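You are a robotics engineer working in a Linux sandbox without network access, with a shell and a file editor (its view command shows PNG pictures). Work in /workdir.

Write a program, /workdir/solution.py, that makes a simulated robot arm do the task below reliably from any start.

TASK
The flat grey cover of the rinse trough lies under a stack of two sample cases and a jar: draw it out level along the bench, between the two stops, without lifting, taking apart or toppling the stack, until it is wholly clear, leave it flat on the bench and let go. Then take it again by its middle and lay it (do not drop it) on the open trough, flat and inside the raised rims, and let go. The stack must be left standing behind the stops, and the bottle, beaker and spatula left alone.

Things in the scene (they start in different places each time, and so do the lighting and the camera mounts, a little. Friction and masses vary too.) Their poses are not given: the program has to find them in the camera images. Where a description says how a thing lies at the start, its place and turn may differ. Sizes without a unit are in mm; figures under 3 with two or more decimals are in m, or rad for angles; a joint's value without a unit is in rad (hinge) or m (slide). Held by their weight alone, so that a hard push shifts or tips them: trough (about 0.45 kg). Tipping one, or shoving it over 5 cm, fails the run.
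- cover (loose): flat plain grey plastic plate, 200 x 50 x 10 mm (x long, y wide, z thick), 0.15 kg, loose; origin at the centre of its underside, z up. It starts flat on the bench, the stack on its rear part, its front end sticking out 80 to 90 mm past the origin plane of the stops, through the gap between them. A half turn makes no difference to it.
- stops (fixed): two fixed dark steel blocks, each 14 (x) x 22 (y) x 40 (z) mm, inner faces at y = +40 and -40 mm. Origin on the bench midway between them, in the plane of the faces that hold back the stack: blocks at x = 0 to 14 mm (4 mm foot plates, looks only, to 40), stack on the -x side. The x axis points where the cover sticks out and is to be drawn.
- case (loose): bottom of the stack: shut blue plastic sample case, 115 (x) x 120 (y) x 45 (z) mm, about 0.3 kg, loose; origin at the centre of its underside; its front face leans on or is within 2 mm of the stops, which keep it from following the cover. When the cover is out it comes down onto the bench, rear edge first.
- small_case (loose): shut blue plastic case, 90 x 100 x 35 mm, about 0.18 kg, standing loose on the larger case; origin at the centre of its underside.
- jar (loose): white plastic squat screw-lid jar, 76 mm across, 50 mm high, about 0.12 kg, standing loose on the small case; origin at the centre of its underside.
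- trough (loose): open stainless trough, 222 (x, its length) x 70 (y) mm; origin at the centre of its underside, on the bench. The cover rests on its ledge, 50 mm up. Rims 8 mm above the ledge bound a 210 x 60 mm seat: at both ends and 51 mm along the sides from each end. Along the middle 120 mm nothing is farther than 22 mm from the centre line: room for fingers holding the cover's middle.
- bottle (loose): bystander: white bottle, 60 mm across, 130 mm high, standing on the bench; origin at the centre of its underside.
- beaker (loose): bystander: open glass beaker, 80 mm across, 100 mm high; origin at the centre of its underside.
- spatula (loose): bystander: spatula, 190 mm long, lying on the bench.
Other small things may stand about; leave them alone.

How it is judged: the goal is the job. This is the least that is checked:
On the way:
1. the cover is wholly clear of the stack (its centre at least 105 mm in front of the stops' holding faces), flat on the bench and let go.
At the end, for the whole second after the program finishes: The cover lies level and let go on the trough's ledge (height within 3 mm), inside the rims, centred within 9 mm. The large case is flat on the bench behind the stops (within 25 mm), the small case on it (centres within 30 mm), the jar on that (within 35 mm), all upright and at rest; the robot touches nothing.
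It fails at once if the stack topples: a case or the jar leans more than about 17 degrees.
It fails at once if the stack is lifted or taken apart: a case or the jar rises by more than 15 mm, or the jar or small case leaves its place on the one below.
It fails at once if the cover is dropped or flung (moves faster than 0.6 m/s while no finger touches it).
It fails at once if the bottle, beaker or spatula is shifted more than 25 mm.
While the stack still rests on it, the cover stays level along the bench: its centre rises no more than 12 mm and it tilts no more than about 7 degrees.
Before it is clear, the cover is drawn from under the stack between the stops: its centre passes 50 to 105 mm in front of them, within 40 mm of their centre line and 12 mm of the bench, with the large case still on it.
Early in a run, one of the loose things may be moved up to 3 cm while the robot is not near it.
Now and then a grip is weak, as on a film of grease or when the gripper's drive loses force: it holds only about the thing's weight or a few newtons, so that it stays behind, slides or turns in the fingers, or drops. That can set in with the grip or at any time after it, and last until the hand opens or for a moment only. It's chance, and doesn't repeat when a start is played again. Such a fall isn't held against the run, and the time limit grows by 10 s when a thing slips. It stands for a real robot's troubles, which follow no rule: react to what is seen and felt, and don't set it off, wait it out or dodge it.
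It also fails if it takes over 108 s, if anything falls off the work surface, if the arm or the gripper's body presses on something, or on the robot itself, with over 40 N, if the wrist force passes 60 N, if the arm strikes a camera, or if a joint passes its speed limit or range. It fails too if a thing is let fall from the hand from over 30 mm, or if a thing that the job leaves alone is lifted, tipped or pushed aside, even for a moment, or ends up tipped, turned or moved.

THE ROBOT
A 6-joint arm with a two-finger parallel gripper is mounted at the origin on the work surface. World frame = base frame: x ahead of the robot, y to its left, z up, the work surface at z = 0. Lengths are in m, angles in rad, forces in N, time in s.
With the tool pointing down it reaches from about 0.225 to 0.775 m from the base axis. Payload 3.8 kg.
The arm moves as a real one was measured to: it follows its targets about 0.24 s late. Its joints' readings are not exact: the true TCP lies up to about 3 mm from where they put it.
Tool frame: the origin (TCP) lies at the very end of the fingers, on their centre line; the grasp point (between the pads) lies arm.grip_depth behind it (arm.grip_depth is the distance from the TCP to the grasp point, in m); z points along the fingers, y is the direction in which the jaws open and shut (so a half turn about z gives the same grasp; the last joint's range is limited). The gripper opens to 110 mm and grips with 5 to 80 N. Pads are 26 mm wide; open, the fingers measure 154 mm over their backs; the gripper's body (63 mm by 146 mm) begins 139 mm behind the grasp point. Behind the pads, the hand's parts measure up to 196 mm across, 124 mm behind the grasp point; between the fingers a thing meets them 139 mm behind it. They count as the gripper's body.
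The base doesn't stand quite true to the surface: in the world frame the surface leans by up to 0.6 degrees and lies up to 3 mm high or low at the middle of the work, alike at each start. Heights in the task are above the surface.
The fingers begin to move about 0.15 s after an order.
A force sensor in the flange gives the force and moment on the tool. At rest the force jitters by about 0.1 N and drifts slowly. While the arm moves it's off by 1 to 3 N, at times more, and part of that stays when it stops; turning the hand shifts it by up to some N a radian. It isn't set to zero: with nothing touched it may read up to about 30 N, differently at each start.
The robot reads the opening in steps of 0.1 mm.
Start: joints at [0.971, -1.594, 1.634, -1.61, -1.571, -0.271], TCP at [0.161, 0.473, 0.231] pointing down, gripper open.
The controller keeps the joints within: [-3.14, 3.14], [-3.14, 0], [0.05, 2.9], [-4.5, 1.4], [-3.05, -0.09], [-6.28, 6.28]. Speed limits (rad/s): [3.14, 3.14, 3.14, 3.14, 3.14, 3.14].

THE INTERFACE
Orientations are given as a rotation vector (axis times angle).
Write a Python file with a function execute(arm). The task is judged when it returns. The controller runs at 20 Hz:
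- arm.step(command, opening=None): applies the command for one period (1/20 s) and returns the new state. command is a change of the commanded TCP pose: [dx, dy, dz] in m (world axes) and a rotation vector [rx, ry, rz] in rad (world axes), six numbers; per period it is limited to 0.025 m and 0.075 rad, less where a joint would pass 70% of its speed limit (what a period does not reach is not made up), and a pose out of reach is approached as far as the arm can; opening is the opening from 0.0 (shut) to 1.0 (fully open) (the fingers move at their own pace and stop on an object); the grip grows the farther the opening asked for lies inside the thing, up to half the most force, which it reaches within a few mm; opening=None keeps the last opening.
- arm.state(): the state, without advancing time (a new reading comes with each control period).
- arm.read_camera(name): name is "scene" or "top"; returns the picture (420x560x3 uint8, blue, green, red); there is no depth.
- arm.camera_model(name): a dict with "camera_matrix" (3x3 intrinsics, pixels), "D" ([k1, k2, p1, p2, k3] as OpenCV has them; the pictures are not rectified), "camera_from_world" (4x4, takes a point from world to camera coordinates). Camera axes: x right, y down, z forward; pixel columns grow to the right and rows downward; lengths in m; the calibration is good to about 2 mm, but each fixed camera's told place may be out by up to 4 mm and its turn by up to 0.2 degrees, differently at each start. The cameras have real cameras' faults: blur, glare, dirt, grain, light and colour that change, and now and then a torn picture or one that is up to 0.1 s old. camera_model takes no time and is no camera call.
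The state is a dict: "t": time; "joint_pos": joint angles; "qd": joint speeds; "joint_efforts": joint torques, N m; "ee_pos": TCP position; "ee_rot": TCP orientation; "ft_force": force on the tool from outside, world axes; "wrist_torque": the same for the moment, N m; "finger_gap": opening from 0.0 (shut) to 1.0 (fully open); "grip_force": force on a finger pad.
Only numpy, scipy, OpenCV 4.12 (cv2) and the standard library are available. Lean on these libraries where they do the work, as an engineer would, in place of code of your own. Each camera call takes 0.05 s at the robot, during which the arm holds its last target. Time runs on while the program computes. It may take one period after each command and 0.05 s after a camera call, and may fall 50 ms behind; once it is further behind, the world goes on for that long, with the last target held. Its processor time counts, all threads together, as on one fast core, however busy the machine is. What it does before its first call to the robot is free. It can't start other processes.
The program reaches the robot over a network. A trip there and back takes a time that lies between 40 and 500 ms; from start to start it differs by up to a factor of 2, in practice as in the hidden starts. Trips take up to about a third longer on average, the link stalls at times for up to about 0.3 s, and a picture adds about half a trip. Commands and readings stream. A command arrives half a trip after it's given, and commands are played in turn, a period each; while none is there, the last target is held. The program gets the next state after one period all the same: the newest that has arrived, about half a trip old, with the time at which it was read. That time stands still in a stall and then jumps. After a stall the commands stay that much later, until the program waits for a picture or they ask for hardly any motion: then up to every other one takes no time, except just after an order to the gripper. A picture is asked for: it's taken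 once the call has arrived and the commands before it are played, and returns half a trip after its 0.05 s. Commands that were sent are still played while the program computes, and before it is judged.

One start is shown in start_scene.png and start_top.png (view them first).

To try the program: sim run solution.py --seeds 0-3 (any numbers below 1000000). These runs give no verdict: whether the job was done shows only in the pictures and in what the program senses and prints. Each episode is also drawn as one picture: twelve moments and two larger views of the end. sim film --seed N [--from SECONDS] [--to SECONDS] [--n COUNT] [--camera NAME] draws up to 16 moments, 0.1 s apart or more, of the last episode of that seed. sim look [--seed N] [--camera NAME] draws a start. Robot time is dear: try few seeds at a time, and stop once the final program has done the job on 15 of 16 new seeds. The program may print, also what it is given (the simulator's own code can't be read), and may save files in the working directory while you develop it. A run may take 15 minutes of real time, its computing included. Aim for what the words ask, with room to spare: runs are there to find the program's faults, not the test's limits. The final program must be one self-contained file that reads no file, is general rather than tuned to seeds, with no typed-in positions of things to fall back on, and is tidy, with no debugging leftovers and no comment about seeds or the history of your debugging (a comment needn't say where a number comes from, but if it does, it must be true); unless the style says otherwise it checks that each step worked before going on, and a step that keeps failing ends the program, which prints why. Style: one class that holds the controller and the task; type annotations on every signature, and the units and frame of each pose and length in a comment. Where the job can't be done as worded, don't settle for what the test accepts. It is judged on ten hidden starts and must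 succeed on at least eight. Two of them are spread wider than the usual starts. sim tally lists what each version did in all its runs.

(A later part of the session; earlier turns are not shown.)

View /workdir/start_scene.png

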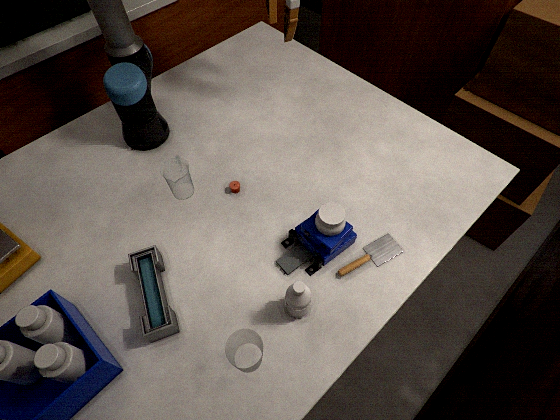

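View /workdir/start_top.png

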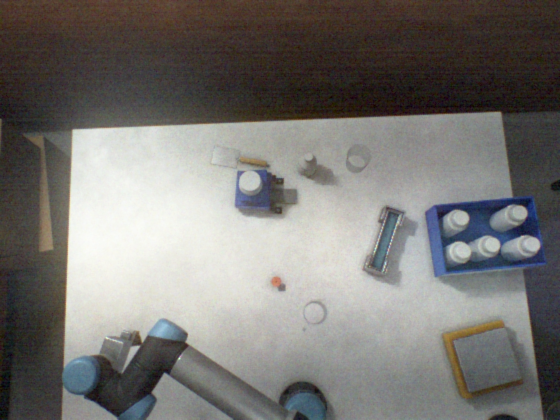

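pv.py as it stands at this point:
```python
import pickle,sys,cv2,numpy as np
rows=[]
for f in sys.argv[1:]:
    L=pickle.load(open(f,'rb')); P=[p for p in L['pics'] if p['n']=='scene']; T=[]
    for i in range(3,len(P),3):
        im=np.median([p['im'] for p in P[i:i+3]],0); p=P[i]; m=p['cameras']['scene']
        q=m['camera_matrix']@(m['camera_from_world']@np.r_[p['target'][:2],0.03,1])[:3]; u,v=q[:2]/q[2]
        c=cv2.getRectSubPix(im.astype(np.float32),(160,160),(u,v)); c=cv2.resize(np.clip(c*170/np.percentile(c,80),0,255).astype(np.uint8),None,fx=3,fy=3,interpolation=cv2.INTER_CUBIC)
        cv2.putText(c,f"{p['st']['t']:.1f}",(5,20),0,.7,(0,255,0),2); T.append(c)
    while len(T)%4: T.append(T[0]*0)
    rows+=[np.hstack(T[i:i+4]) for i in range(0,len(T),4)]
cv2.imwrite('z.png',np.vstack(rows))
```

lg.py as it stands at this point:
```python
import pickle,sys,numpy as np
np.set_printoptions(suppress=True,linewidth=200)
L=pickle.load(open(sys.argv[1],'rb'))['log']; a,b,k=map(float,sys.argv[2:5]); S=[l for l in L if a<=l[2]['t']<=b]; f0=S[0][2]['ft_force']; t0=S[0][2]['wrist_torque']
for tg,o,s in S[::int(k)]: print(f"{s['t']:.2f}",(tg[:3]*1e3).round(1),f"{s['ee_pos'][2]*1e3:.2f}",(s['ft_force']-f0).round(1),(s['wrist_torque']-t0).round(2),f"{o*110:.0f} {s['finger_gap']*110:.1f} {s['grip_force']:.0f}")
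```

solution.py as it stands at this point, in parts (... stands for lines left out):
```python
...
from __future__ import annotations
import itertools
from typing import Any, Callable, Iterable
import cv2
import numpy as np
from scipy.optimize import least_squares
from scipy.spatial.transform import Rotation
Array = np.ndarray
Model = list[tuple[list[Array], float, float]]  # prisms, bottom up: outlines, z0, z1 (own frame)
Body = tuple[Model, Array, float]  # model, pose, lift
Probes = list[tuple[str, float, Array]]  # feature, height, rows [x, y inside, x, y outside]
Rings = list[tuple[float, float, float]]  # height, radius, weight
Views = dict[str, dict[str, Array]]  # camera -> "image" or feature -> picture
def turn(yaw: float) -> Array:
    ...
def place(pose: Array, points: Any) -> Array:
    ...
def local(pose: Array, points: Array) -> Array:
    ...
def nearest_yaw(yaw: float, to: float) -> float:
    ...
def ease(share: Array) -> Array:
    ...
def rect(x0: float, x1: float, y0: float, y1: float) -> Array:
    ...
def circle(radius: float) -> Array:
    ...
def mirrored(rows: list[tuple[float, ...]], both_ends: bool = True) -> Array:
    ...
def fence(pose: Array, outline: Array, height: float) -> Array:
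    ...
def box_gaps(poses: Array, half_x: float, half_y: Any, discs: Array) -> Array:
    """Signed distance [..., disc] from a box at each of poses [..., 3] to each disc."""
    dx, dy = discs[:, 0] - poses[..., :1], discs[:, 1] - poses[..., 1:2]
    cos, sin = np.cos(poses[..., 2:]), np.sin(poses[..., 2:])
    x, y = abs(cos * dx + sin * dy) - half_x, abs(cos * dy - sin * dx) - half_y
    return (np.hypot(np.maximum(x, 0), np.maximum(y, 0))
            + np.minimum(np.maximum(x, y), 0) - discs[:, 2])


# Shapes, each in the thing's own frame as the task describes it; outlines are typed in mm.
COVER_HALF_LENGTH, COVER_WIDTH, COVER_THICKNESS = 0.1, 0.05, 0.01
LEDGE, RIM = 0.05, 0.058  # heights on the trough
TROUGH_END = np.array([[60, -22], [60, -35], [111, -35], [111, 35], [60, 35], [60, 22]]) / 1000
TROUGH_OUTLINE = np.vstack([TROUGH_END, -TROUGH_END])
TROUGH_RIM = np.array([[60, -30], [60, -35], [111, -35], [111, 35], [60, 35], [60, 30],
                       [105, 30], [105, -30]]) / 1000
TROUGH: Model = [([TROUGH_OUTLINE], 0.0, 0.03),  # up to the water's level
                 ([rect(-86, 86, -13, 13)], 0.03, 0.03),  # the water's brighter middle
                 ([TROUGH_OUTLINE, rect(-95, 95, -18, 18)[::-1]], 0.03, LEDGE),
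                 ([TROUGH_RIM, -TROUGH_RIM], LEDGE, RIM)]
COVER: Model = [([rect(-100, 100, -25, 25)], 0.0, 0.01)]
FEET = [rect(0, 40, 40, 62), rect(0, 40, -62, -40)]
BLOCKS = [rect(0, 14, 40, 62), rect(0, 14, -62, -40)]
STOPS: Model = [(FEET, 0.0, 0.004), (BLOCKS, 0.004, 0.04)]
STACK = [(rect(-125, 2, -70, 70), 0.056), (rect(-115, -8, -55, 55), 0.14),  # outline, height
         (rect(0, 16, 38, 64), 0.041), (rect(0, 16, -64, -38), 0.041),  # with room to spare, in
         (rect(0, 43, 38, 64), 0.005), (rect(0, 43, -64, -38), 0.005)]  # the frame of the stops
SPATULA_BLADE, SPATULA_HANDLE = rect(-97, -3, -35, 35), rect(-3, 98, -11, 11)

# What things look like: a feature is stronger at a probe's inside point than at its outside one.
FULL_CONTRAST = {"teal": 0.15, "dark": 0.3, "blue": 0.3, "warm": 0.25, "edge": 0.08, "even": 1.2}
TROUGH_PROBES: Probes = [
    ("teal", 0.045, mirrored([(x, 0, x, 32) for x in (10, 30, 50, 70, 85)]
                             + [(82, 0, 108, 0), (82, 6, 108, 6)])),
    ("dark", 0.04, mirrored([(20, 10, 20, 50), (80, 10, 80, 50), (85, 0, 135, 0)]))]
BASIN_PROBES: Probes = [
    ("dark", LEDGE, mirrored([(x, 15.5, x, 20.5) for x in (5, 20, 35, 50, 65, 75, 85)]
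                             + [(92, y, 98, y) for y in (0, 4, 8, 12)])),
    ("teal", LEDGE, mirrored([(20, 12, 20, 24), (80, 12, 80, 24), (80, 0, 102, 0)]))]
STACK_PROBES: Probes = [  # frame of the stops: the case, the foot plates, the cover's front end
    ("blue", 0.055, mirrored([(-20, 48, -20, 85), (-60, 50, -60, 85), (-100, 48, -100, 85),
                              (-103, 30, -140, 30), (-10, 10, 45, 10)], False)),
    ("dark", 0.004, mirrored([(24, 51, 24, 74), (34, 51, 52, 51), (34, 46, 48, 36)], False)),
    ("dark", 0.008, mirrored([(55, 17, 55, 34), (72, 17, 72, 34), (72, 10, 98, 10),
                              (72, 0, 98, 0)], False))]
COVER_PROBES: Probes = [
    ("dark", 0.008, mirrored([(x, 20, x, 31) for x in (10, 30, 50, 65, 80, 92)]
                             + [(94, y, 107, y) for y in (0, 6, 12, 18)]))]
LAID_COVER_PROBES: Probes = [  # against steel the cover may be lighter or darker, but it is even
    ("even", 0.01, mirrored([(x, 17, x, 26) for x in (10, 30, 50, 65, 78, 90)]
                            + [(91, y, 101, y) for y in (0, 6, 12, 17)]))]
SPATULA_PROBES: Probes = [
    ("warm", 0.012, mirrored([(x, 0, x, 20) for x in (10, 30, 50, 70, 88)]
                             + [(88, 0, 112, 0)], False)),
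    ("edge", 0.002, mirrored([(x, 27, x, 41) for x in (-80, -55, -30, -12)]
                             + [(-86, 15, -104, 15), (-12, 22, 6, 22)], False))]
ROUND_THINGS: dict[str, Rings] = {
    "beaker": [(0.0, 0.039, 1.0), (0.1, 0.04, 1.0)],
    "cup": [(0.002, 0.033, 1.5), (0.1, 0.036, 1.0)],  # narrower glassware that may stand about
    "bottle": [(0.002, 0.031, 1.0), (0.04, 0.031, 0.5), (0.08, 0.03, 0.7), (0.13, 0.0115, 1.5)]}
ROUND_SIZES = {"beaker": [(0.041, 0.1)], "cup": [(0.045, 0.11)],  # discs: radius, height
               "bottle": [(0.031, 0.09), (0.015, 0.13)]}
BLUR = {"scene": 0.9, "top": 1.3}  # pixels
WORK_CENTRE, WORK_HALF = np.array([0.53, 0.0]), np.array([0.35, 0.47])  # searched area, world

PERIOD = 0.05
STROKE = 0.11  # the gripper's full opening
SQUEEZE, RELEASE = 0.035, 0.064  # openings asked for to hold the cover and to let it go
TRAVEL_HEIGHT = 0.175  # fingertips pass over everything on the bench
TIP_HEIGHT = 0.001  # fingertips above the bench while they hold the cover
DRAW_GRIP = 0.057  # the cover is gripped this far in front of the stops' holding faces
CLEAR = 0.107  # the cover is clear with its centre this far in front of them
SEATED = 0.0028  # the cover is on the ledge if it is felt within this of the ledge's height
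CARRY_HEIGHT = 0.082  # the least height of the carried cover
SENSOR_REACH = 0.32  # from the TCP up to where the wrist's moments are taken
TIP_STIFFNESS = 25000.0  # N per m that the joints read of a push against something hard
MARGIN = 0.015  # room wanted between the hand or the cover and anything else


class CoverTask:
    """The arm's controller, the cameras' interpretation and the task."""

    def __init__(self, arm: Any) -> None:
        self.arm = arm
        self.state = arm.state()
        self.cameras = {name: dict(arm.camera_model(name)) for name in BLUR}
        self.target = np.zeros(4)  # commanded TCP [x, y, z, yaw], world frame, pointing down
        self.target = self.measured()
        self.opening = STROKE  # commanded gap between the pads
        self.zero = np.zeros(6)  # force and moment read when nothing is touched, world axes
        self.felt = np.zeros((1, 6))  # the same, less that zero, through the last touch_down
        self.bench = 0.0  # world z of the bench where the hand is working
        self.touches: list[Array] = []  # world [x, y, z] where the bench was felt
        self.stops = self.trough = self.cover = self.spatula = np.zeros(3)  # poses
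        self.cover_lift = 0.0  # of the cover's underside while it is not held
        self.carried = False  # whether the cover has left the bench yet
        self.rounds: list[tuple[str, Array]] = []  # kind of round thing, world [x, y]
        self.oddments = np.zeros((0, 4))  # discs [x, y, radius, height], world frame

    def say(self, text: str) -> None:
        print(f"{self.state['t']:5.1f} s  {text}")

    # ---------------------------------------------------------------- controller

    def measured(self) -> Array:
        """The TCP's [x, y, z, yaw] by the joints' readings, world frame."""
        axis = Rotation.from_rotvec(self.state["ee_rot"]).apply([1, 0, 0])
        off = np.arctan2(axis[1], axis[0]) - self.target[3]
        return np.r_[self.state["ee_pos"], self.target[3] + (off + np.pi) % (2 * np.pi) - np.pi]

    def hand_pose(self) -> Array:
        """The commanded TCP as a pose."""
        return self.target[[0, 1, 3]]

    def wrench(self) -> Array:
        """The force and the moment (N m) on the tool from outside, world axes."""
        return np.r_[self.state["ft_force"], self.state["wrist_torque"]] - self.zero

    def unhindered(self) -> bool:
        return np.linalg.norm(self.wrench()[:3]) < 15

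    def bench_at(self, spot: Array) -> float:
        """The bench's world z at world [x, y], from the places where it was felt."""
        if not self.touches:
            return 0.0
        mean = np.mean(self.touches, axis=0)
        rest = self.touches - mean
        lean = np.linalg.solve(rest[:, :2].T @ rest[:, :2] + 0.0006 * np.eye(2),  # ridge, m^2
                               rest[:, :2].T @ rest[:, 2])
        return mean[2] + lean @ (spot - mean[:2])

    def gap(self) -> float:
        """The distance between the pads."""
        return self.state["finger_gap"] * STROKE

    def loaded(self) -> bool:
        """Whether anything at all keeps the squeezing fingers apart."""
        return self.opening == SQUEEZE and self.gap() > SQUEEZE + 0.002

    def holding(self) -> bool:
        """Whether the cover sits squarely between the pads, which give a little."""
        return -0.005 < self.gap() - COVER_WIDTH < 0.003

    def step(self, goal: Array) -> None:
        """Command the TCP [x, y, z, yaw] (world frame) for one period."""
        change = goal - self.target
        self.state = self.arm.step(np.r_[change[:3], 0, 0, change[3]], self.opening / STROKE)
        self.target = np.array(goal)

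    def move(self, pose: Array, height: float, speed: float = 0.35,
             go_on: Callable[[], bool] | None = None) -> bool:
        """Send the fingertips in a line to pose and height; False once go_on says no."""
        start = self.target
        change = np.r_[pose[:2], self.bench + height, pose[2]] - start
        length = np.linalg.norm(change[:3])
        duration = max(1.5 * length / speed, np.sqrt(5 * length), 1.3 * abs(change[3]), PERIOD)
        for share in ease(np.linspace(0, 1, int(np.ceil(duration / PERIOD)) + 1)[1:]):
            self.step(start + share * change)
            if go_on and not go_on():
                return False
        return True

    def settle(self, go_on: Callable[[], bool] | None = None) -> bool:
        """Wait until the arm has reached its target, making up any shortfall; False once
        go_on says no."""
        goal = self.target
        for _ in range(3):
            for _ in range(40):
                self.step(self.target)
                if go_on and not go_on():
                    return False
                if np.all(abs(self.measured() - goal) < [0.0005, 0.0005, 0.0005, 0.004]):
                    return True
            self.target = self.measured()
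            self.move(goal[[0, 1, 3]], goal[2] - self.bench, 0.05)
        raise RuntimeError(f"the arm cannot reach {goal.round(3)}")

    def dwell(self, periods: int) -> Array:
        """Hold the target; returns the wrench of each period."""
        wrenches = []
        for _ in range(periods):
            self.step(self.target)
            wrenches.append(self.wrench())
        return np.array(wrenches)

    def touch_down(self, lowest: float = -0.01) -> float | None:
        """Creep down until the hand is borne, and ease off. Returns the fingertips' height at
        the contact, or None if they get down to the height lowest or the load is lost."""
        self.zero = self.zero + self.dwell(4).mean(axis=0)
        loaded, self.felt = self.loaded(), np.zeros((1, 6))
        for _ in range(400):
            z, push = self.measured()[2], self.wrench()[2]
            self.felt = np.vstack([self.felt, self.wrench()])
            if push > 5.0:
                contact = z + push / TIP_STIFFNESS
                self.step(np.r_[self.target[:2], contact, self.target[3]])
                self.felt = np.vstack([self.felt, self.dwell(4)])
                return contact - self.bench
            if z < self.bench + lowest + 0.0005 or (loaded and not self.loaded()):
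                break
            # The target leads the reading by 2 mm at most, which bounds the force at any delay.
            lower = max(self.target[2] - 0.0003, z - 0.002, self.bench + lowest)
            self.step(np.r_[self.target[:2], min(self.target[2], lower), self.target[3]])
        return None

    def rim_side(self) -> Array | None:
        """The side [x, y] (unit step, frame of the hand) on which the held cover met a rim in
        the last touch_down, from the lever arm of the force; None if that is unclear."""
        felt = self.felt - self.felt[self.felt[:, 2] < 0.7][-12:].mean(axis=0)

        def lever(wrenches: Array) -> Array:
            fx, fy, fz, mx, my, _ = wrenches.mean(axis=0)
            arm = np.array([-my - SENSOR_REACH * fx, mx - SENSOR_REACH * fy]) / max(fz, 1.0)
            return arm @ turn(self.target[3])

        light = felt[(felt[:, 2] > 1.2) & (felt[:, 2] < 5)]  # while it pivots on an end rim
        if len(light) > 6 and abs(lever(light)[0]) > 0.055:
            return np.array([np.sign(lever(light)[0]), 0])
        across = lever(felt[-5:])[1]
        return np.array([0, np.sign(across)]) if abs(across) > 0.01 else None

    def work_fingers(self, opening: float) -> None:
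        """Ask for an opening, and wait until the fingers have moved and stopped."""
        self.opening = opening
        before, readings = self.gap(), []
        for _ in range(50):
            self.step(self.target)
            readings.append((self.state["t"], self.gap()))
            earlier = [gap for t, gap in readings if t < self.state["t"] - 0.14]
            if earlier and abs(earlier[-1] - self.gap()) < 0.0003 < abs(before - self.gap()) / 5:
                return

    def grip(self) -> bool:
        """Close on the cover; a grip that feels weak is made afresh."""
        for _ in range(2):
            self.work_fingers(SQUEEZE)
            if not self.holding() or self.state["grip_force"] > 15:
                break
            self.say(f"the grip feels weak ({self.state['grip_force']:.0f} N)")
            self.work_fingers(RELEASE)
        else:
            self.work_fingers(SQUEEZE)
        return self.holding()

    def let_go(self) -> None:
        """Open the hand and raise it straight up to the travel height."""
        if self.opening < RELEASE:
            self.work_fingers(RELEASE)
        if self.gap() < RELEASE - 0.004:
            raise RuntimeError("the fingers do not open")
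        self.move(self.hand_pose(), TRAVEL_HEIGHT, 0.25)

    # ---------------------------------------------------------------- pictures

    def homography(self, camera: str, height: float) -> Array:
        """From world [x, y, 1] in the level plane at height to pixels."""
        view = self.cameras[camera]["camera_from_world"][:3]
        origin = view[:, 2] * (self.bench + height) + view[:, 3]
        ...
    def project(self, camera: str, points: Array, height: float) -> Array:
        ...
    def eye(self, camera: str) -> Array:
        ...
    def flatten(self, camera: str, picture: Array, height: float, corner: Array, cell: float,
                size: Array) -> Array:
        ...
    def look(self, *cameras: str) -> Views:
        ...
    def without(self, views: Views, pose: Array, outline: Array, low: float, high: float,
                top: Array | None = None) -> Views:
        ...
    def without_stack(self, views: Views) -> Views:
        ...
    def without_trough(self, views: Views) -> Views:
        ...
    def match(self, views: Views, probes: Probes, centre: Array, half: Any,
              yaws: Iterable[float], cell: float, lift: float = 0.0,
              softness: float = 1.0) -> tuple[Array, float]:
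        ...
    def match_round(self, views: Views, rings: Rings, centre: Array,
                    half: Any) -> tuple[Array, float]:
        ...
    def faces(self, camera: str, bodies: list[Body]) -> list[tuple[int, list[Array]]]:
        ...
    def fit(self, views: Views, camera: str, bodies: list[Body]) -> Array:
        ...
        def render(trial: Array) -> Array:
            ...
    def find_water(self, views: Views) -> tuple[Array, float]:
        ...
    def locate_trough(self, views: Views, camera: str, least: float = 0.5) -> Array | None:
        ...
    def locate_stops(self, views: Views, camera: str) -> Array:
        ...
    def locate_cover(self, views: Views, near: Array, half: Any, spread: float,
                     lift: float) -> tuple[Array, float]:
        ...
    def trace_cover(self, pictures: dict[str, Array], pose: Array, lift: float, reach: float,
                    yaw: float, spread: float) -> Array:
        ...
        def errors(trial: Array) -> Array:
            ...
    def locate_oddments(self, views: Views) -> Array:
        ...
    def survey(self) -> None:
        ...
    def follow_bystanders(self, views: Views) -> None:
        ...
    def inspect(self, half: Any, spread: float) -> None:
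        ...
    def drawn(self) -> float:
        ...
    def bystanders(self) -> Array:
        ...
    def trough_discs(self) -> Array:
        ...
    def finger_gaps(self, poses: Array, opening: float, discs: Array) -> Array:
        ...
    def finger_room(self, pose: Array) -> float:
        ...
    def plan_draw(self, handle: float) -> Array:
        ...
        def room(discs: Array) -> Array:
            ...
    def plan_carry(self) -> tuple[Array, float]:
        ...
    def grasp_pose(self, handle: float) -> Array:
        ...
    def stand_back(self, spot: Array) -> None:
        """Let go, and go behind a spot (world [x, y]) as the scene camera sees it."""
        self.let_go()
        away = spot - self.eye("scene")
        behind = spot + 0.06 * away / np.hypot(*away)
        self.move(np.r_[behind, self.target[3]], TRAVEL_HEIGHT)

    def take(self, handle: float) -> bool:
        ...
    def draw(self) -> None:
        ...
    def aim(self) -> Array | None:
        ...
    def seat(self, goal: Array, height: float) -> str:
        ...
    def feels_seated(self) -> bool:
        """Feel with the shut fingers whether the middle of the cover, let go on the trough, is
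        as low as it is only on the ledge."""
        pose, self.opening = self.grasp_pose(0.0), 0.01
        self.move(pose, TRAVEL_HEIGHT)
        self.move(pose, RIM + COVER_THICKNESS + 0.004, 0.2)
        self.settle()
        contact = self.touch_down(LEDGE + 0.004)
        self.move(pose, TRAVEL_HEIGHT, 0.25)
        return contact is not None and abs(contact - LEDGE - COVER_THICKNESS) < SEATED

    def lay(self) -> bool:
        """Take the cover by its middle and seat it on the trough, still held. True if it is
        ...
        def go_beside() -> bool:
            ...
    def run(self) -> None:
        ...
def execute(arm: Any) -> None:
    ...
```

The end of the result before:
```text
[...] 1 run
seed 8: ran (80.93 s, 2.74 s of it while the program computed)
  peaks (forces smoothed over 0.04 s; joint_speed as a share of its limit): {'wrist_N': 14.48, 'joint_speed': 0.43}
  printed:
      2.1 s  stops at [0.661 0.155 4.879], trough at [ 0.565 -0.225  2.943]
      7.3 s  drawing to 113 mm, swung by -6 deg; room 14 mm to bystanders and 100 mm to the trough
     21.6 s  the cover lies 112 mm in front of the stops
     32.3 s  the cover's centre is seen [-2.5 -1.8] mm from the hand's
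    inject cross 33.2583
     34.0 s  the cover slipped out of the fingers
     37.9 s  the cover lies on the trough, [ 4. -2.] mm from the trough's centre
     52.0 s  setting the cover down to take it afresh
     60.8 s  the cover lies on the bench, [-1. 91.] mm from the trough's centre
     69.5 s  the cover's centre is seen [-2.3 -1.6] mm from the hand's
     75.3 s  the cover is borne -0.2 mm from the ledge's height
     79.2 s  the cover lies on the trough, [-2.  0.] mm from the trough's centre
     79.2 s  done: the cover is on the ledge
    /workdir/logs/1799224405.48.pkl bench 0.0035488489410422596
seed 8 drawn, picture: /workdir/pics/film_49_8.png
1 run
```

```bash
cd /workdir; python3 - <<'E'
exec(open('ed.py').read())
between("    def work_fingers(","    def grip(",'''    def squeeze(self) -> None:
        """Close the hand, and wait until the fingers have come in and stopped."""
        self.opening, readings = SQUEEZE, []
        for _ in range(50):
            self.step(self.target)
            readings.append((self.state["t"], self.gap()))
            earlier = [gap for t, gap in readings if t < self.state["t"] - 0.14]
            if earlier and self.gap() < RELEASE - 0.006 and earlier[-1] - self.gap() < 0.0003:
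                return

    def release(self) -> None:
        """Open the hand a little wider than the cover, and wait for it."""
        self.opening = max(self.opening, RELEASE)
        for _ in range(60):
            self.step(self.target)
            if self.gap() > RELEASE - 0.004:
                return
        raise RuntimeError("the fingers do not open")

''')
between("    def grip(","    # ---------------------------------------------------------------- pictures",'''    def grip(self) -> bool:
        """Close on the cover; a grip that feels weak is made afresh once."""
        self.squeeze()
        if self.holding() and self.state["grip_force"] < 15:
            self.say(f"the grip feels weak ({self.state['grip_force']:.0f} N)")
            self.release()
            self.squeeze()
        return self.holding()

''')
rep("        self.let_go()\n","        self.release()\n        self.move(self.hand_pose(), TRAVEL_HEIGHT, 0.25)\n")
rep('''        self.move(pose, TRAVEL_HEIGHT, 0.25)
        return contact is not None and abs(contact - LEDGE - COVER_THICKNESS) < SEATED
''','''        self.move(pose, TRAVEL_HEIGHT, 0.25)
        proud = np.inf if contact is None else contact - LEDGE - COVER_THICKNESS
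        self.say(f"the cover is felt {1000 * proud:+.1f} mm from its seated height")
        return abs(proud) < SEATED
''')
save()
E
cat solution.py hook.py tail.py > dev.py; for m in "carry 6" "seat 7"; do echo $m > mode; sim run dev.py --seeds ${m#* }; done; python3 pv.py logs/1799224405.48.pkl; python3 lg.py logs/1799224405.48.pkl 40 52 6
```

View /workdir/z.png

```text
seed 6: ran (84.51 s, 3.43 s of it while the program computed)
  peaks (forces smoothed over 0.04 s; joint_speed as a share of its limit): {'wrist_N': 16.93, 'joint_speed': 0.41}
  printed:
      2.1 s  stops at [0.463 0.277 4.627], trough at [ 0.602 -0.303 -0.002]
      6.5 s  drawing to 136 mm, swung by 8 deg; room 15 mm to bystanders and 100 mm to the trough
     12.8 s  the grip feels weak (5 N)
     14.3 s  the cover slipped
     18.5 s  the cover lies -6 mm in front of the stops
     18.5 s  drawing to 136 mm, swung by 8 deg; room 15 mm to bystanders and 100 mm to the trough
     33.5 s  the cover lies 135 mm in front of the stops
    inject carry 41.7583
     42.5 s  the cover slipped out of the fingers
     46.4 s  the cover lies on the bench, [-56. 170.] mm from the trough's centre
     55.2 s  the cover's centre is seen [-0.4 -2.6] mm from the hand's
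     55.3 s  setting the cover down to take it afresh
     64.1 s  the cover lies on the bench, [-39. 127.] mm from the trough's centre
     73.4 s  the cover's centre is seen [-2.4 -2.3] mm from the hand's
     79.0 s  the cover is borne +0.1 mm from the ledge's height
     82.8 s  the cover lies on the trough, [-0.  1.] mm from the trough's centre
     82.8 s  done: the cover is on the ledge
    /workdir/logs/1799224489.47.pkl bench 0.003652857729363122
seed 6 drawn, picture: /workdir/pics/film_50_6.png
1 run
seed 7: ran (52.68 s, 2.43 s of it while the program computed)
  peaks (forces smoothed over 0.04 s; joint_speed as a share of its limit): {'wrist_N': 16.4, 'joint_speed': 0.46}
  printed:
      2.8 s  stops at [0.577 0.323 4.566], trough at [ 0.497 -0.197  2.722]
      8.2 s  drawing to 136 mm, swung by 0 deg; room 83 mm to bystanders and 100 mm to the trough
     24.4 s  the cover lies 134 mm in front of the stops
     35.5 s  the cover's centre is seen [-4.7 -2. ] mm from the hand's
    inject seat 38.5
     39.3 s  the cover slipped out of the fingers
     43.4 s  the cover lies on the trough, [-2.  0.] mm from the trough's centre
     51.1 s  the cover is felt +0.6 mm from its seated height
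     51.1 s  done: the cover is on the ledge
    /workdir/logs/1799224524.36.pkl bench 0.0019751222593887086
seed 7 drawn, picture: /workdir/pics/film_51_7.png
1 run
40.04 [ 578.9 -219.6   75.2] 76.40 [0. 0. 0.] [0. 0. 0.] 10 10.0 0
40.34 [ 578.9 -219.6   75.2] 75.25 [-0.2 -0.   0.2] [ 0.01 -0.01  0.  ] 10 10.0 0
40.63 [ 578.9 -219.6   74. ] 75.16 [-0.2 -0.1  0.5] [-0.    0.   -0.01] 10 10.0 0
40.93 [ 578.9 -219.6   72.9] 74.47 [-0.1 -0.4  0.2] [ 0. -0.  0.] 10 10.0 0
41.24 [ 578.9 -219.6   71.5] 73.19 [-0.7  0.4  0.4] [0.01 0.   0.01] 10 10.0 0
41.53 [ 578.9 -219.6   70.4] 72.02 [-0.5  0.3 -0.4] [-0.   -0.    0.01] 10 10.0 0
41.83 [ 578.9 -219.6   69.3] 70.87 [-0.6  0.5 -0. ] [0.01 0.01 0.01] 10 10.0 0
42.13 [ 578.9 -219.6   68.1] 69.68 [-0.6  0.2  0.2] [0.02 0.   0.  ] 10 10.0 0
42.44 [ 578.9 -219.6   66.9] 68.48 [-0.7 -0.   0.3] [0.01 0.   0.  ] 10 10.0 0
42.73 [ 578.9 -219.6   65.7] 67.42 [-0.3  0.   1.8] [ 0.07  0.09 -0.  ] 10 10.0 1
43.03 [ 578.9 -219.6   67.2] 66.73 [-1.5  1.   7.7] [0.26 0.51 0.01] 10 10.0 4
43.33 [ 578.9 -219.6   72.6] 66.71 [-1.7  0.6  7.2] [0.22 0.5  0.02] 10 10.0 4
43.62 [ 578.9 -219.6  128.2] 69.16 [-0.5  0.3 -0.8] [0.01 0.   0.  ] 10 10.0 0
43.94 [ 578.9 -219.6  176.7] 108.90 [-0.6  0.2 -1.2] [ 0.   -0.01  0.01] 10 10.0 0
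44.23 [ 578.9 -219.6  161.7] 160.74 [-0.1  0.1  0. ] [-0.   -0.01  0.01] 80 10.0 0
44.53 [ 578.9 -219.6  106.4] 168.25 [-0.3  0.2  0.8] [ 0.01 -0.01  0.  ] 80 73.7 0
44.84 [ 578.9 -219.6   73.1] 124.64 [-1.1  0.6 -0.1] [ 0.01 -0.01  0.  ] 80 80.0 0
45.13 [ 578.9 -219.6   73.1] 83.33 [-0.2  0.3 -1.4] [ 0.   -0.01 -0.  ] 80 80.0 0
45.44 [ 578.9 -219.6   73.1] 73.97 [-0.9  0.4  0. ] [ 0.01 -0.01  0.01] 80 80.0 0
45.73 [ 578.9 -219.6   73.1] 73.22 [-0.5  0.2  0.2] [0. 0. 0.] 80 80.0 0
46.04 [ 578.9 -219.6   71.6] 73.14 [-0.6  0.1  0.5] [ 0.02  0.01 -0.  ] 80 80.0 0
46.33 [ 578.9 -219.6   70.7] 72.21 [-0.5  0.5 -0.2] [-0.   -0.    0.01] 80 80.0 0
46.63 [ 578.9 -219.6   69.4] 71.04 [-0.2  0.5  0.1] [-0.    0.01 -0.  ] 80 80.0 0
46.93 [ 578.9 -219.6   68.2] 69.80 [-0.2  0.7 -0. ] [ 0.01 -0.    0.  ] 80 80.0 0
47.23 [ 578.9 -219.6   67. ] 68.66 [-0.1  0.4  0.5] [ 0.    0.01 -0.01] 80 80.0 0
47.54 [ 578.9 -219.6   65.9] 67.43 [-0.   0.6  0.1] [ 0.    0.01 -0.  ] 80 80.0 0
47.83 [ 578.9 -219.6   64.7] 66.29 [-0.3  0.4  0.7] [ 0.01 -0.    0.01] 80 80.0 0
48.14 [ 578.9 -219.6   63.5] 65.08 [-0.2  0.4  0.6] [ 0.01 -0.   -0.01] 80 80.0 0
48.43 [ 578.9 -219.6   62.3] 63.93 [-0.6  0.4  0.5] [-0.   -0.    0.01] 80 80.0 0
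48.73 [ 578.9 -219.6   61.1] 62.74 [-0.4 -0.2  0.4] [ 0.01 -0.    0.  ] 80 80.0 0
49.03 [ 578.9 -219.6   60. ] 61.59 [-0.2  0.3  0.7] [ 0.01 -0.   -0.  ] 80 80.0 0
49.33 [ 578.9 -219.6   58.7] 60.39 [-0.3  0.3  0.7] [ 0.  0. -0.] 80 80.0 0
49.63 [ 578.9 -219.6   57.6] 59.21 [-0.2  0.7  0.2] [0.   0.01 0.  ] 80 80.0 0
49.93 [ 578.9 -219.6   57.1] 58.05 [-0.5  0.3  0.4] [ 0.01  0.   -0.  ] 80 80.0 0
50.23 [ 578.9 -219.6   57.1] 57.26 [-0.5  0.4  0.3] [ 0.01 -0.    0.  ] 35 80.0 0
50.54 [ 578.9 -219.6   57.1] 57.12 [-2.3 -1.3  6.3] [-0.42  0.47 -0.05] 35 46.9 42
50.83 [ 578.9 -219.6   58.3] 57.38 [-0.3 -0.2  2.6] [-0.07  0.03  0.02] 35 46.9 40
51.13 [ 578.9 -219.6   83.9] 57.82 [-0.6  0.5 -1.8] [ 0.02  0.01 -0.  ] 35 46.9 40
51.43 [ 574.5 -245.6   85.2] 75.04 [-0.3  0.5 -1.3] [ 0.01 -0.01  0.  ] 35 46.9 40
51.73 [ 565.  -302.4   85.2] 84.08 [ 0.1  1.8 -1.8] [ 0.15 -0.04  0.  ] 35 46.9 40
```

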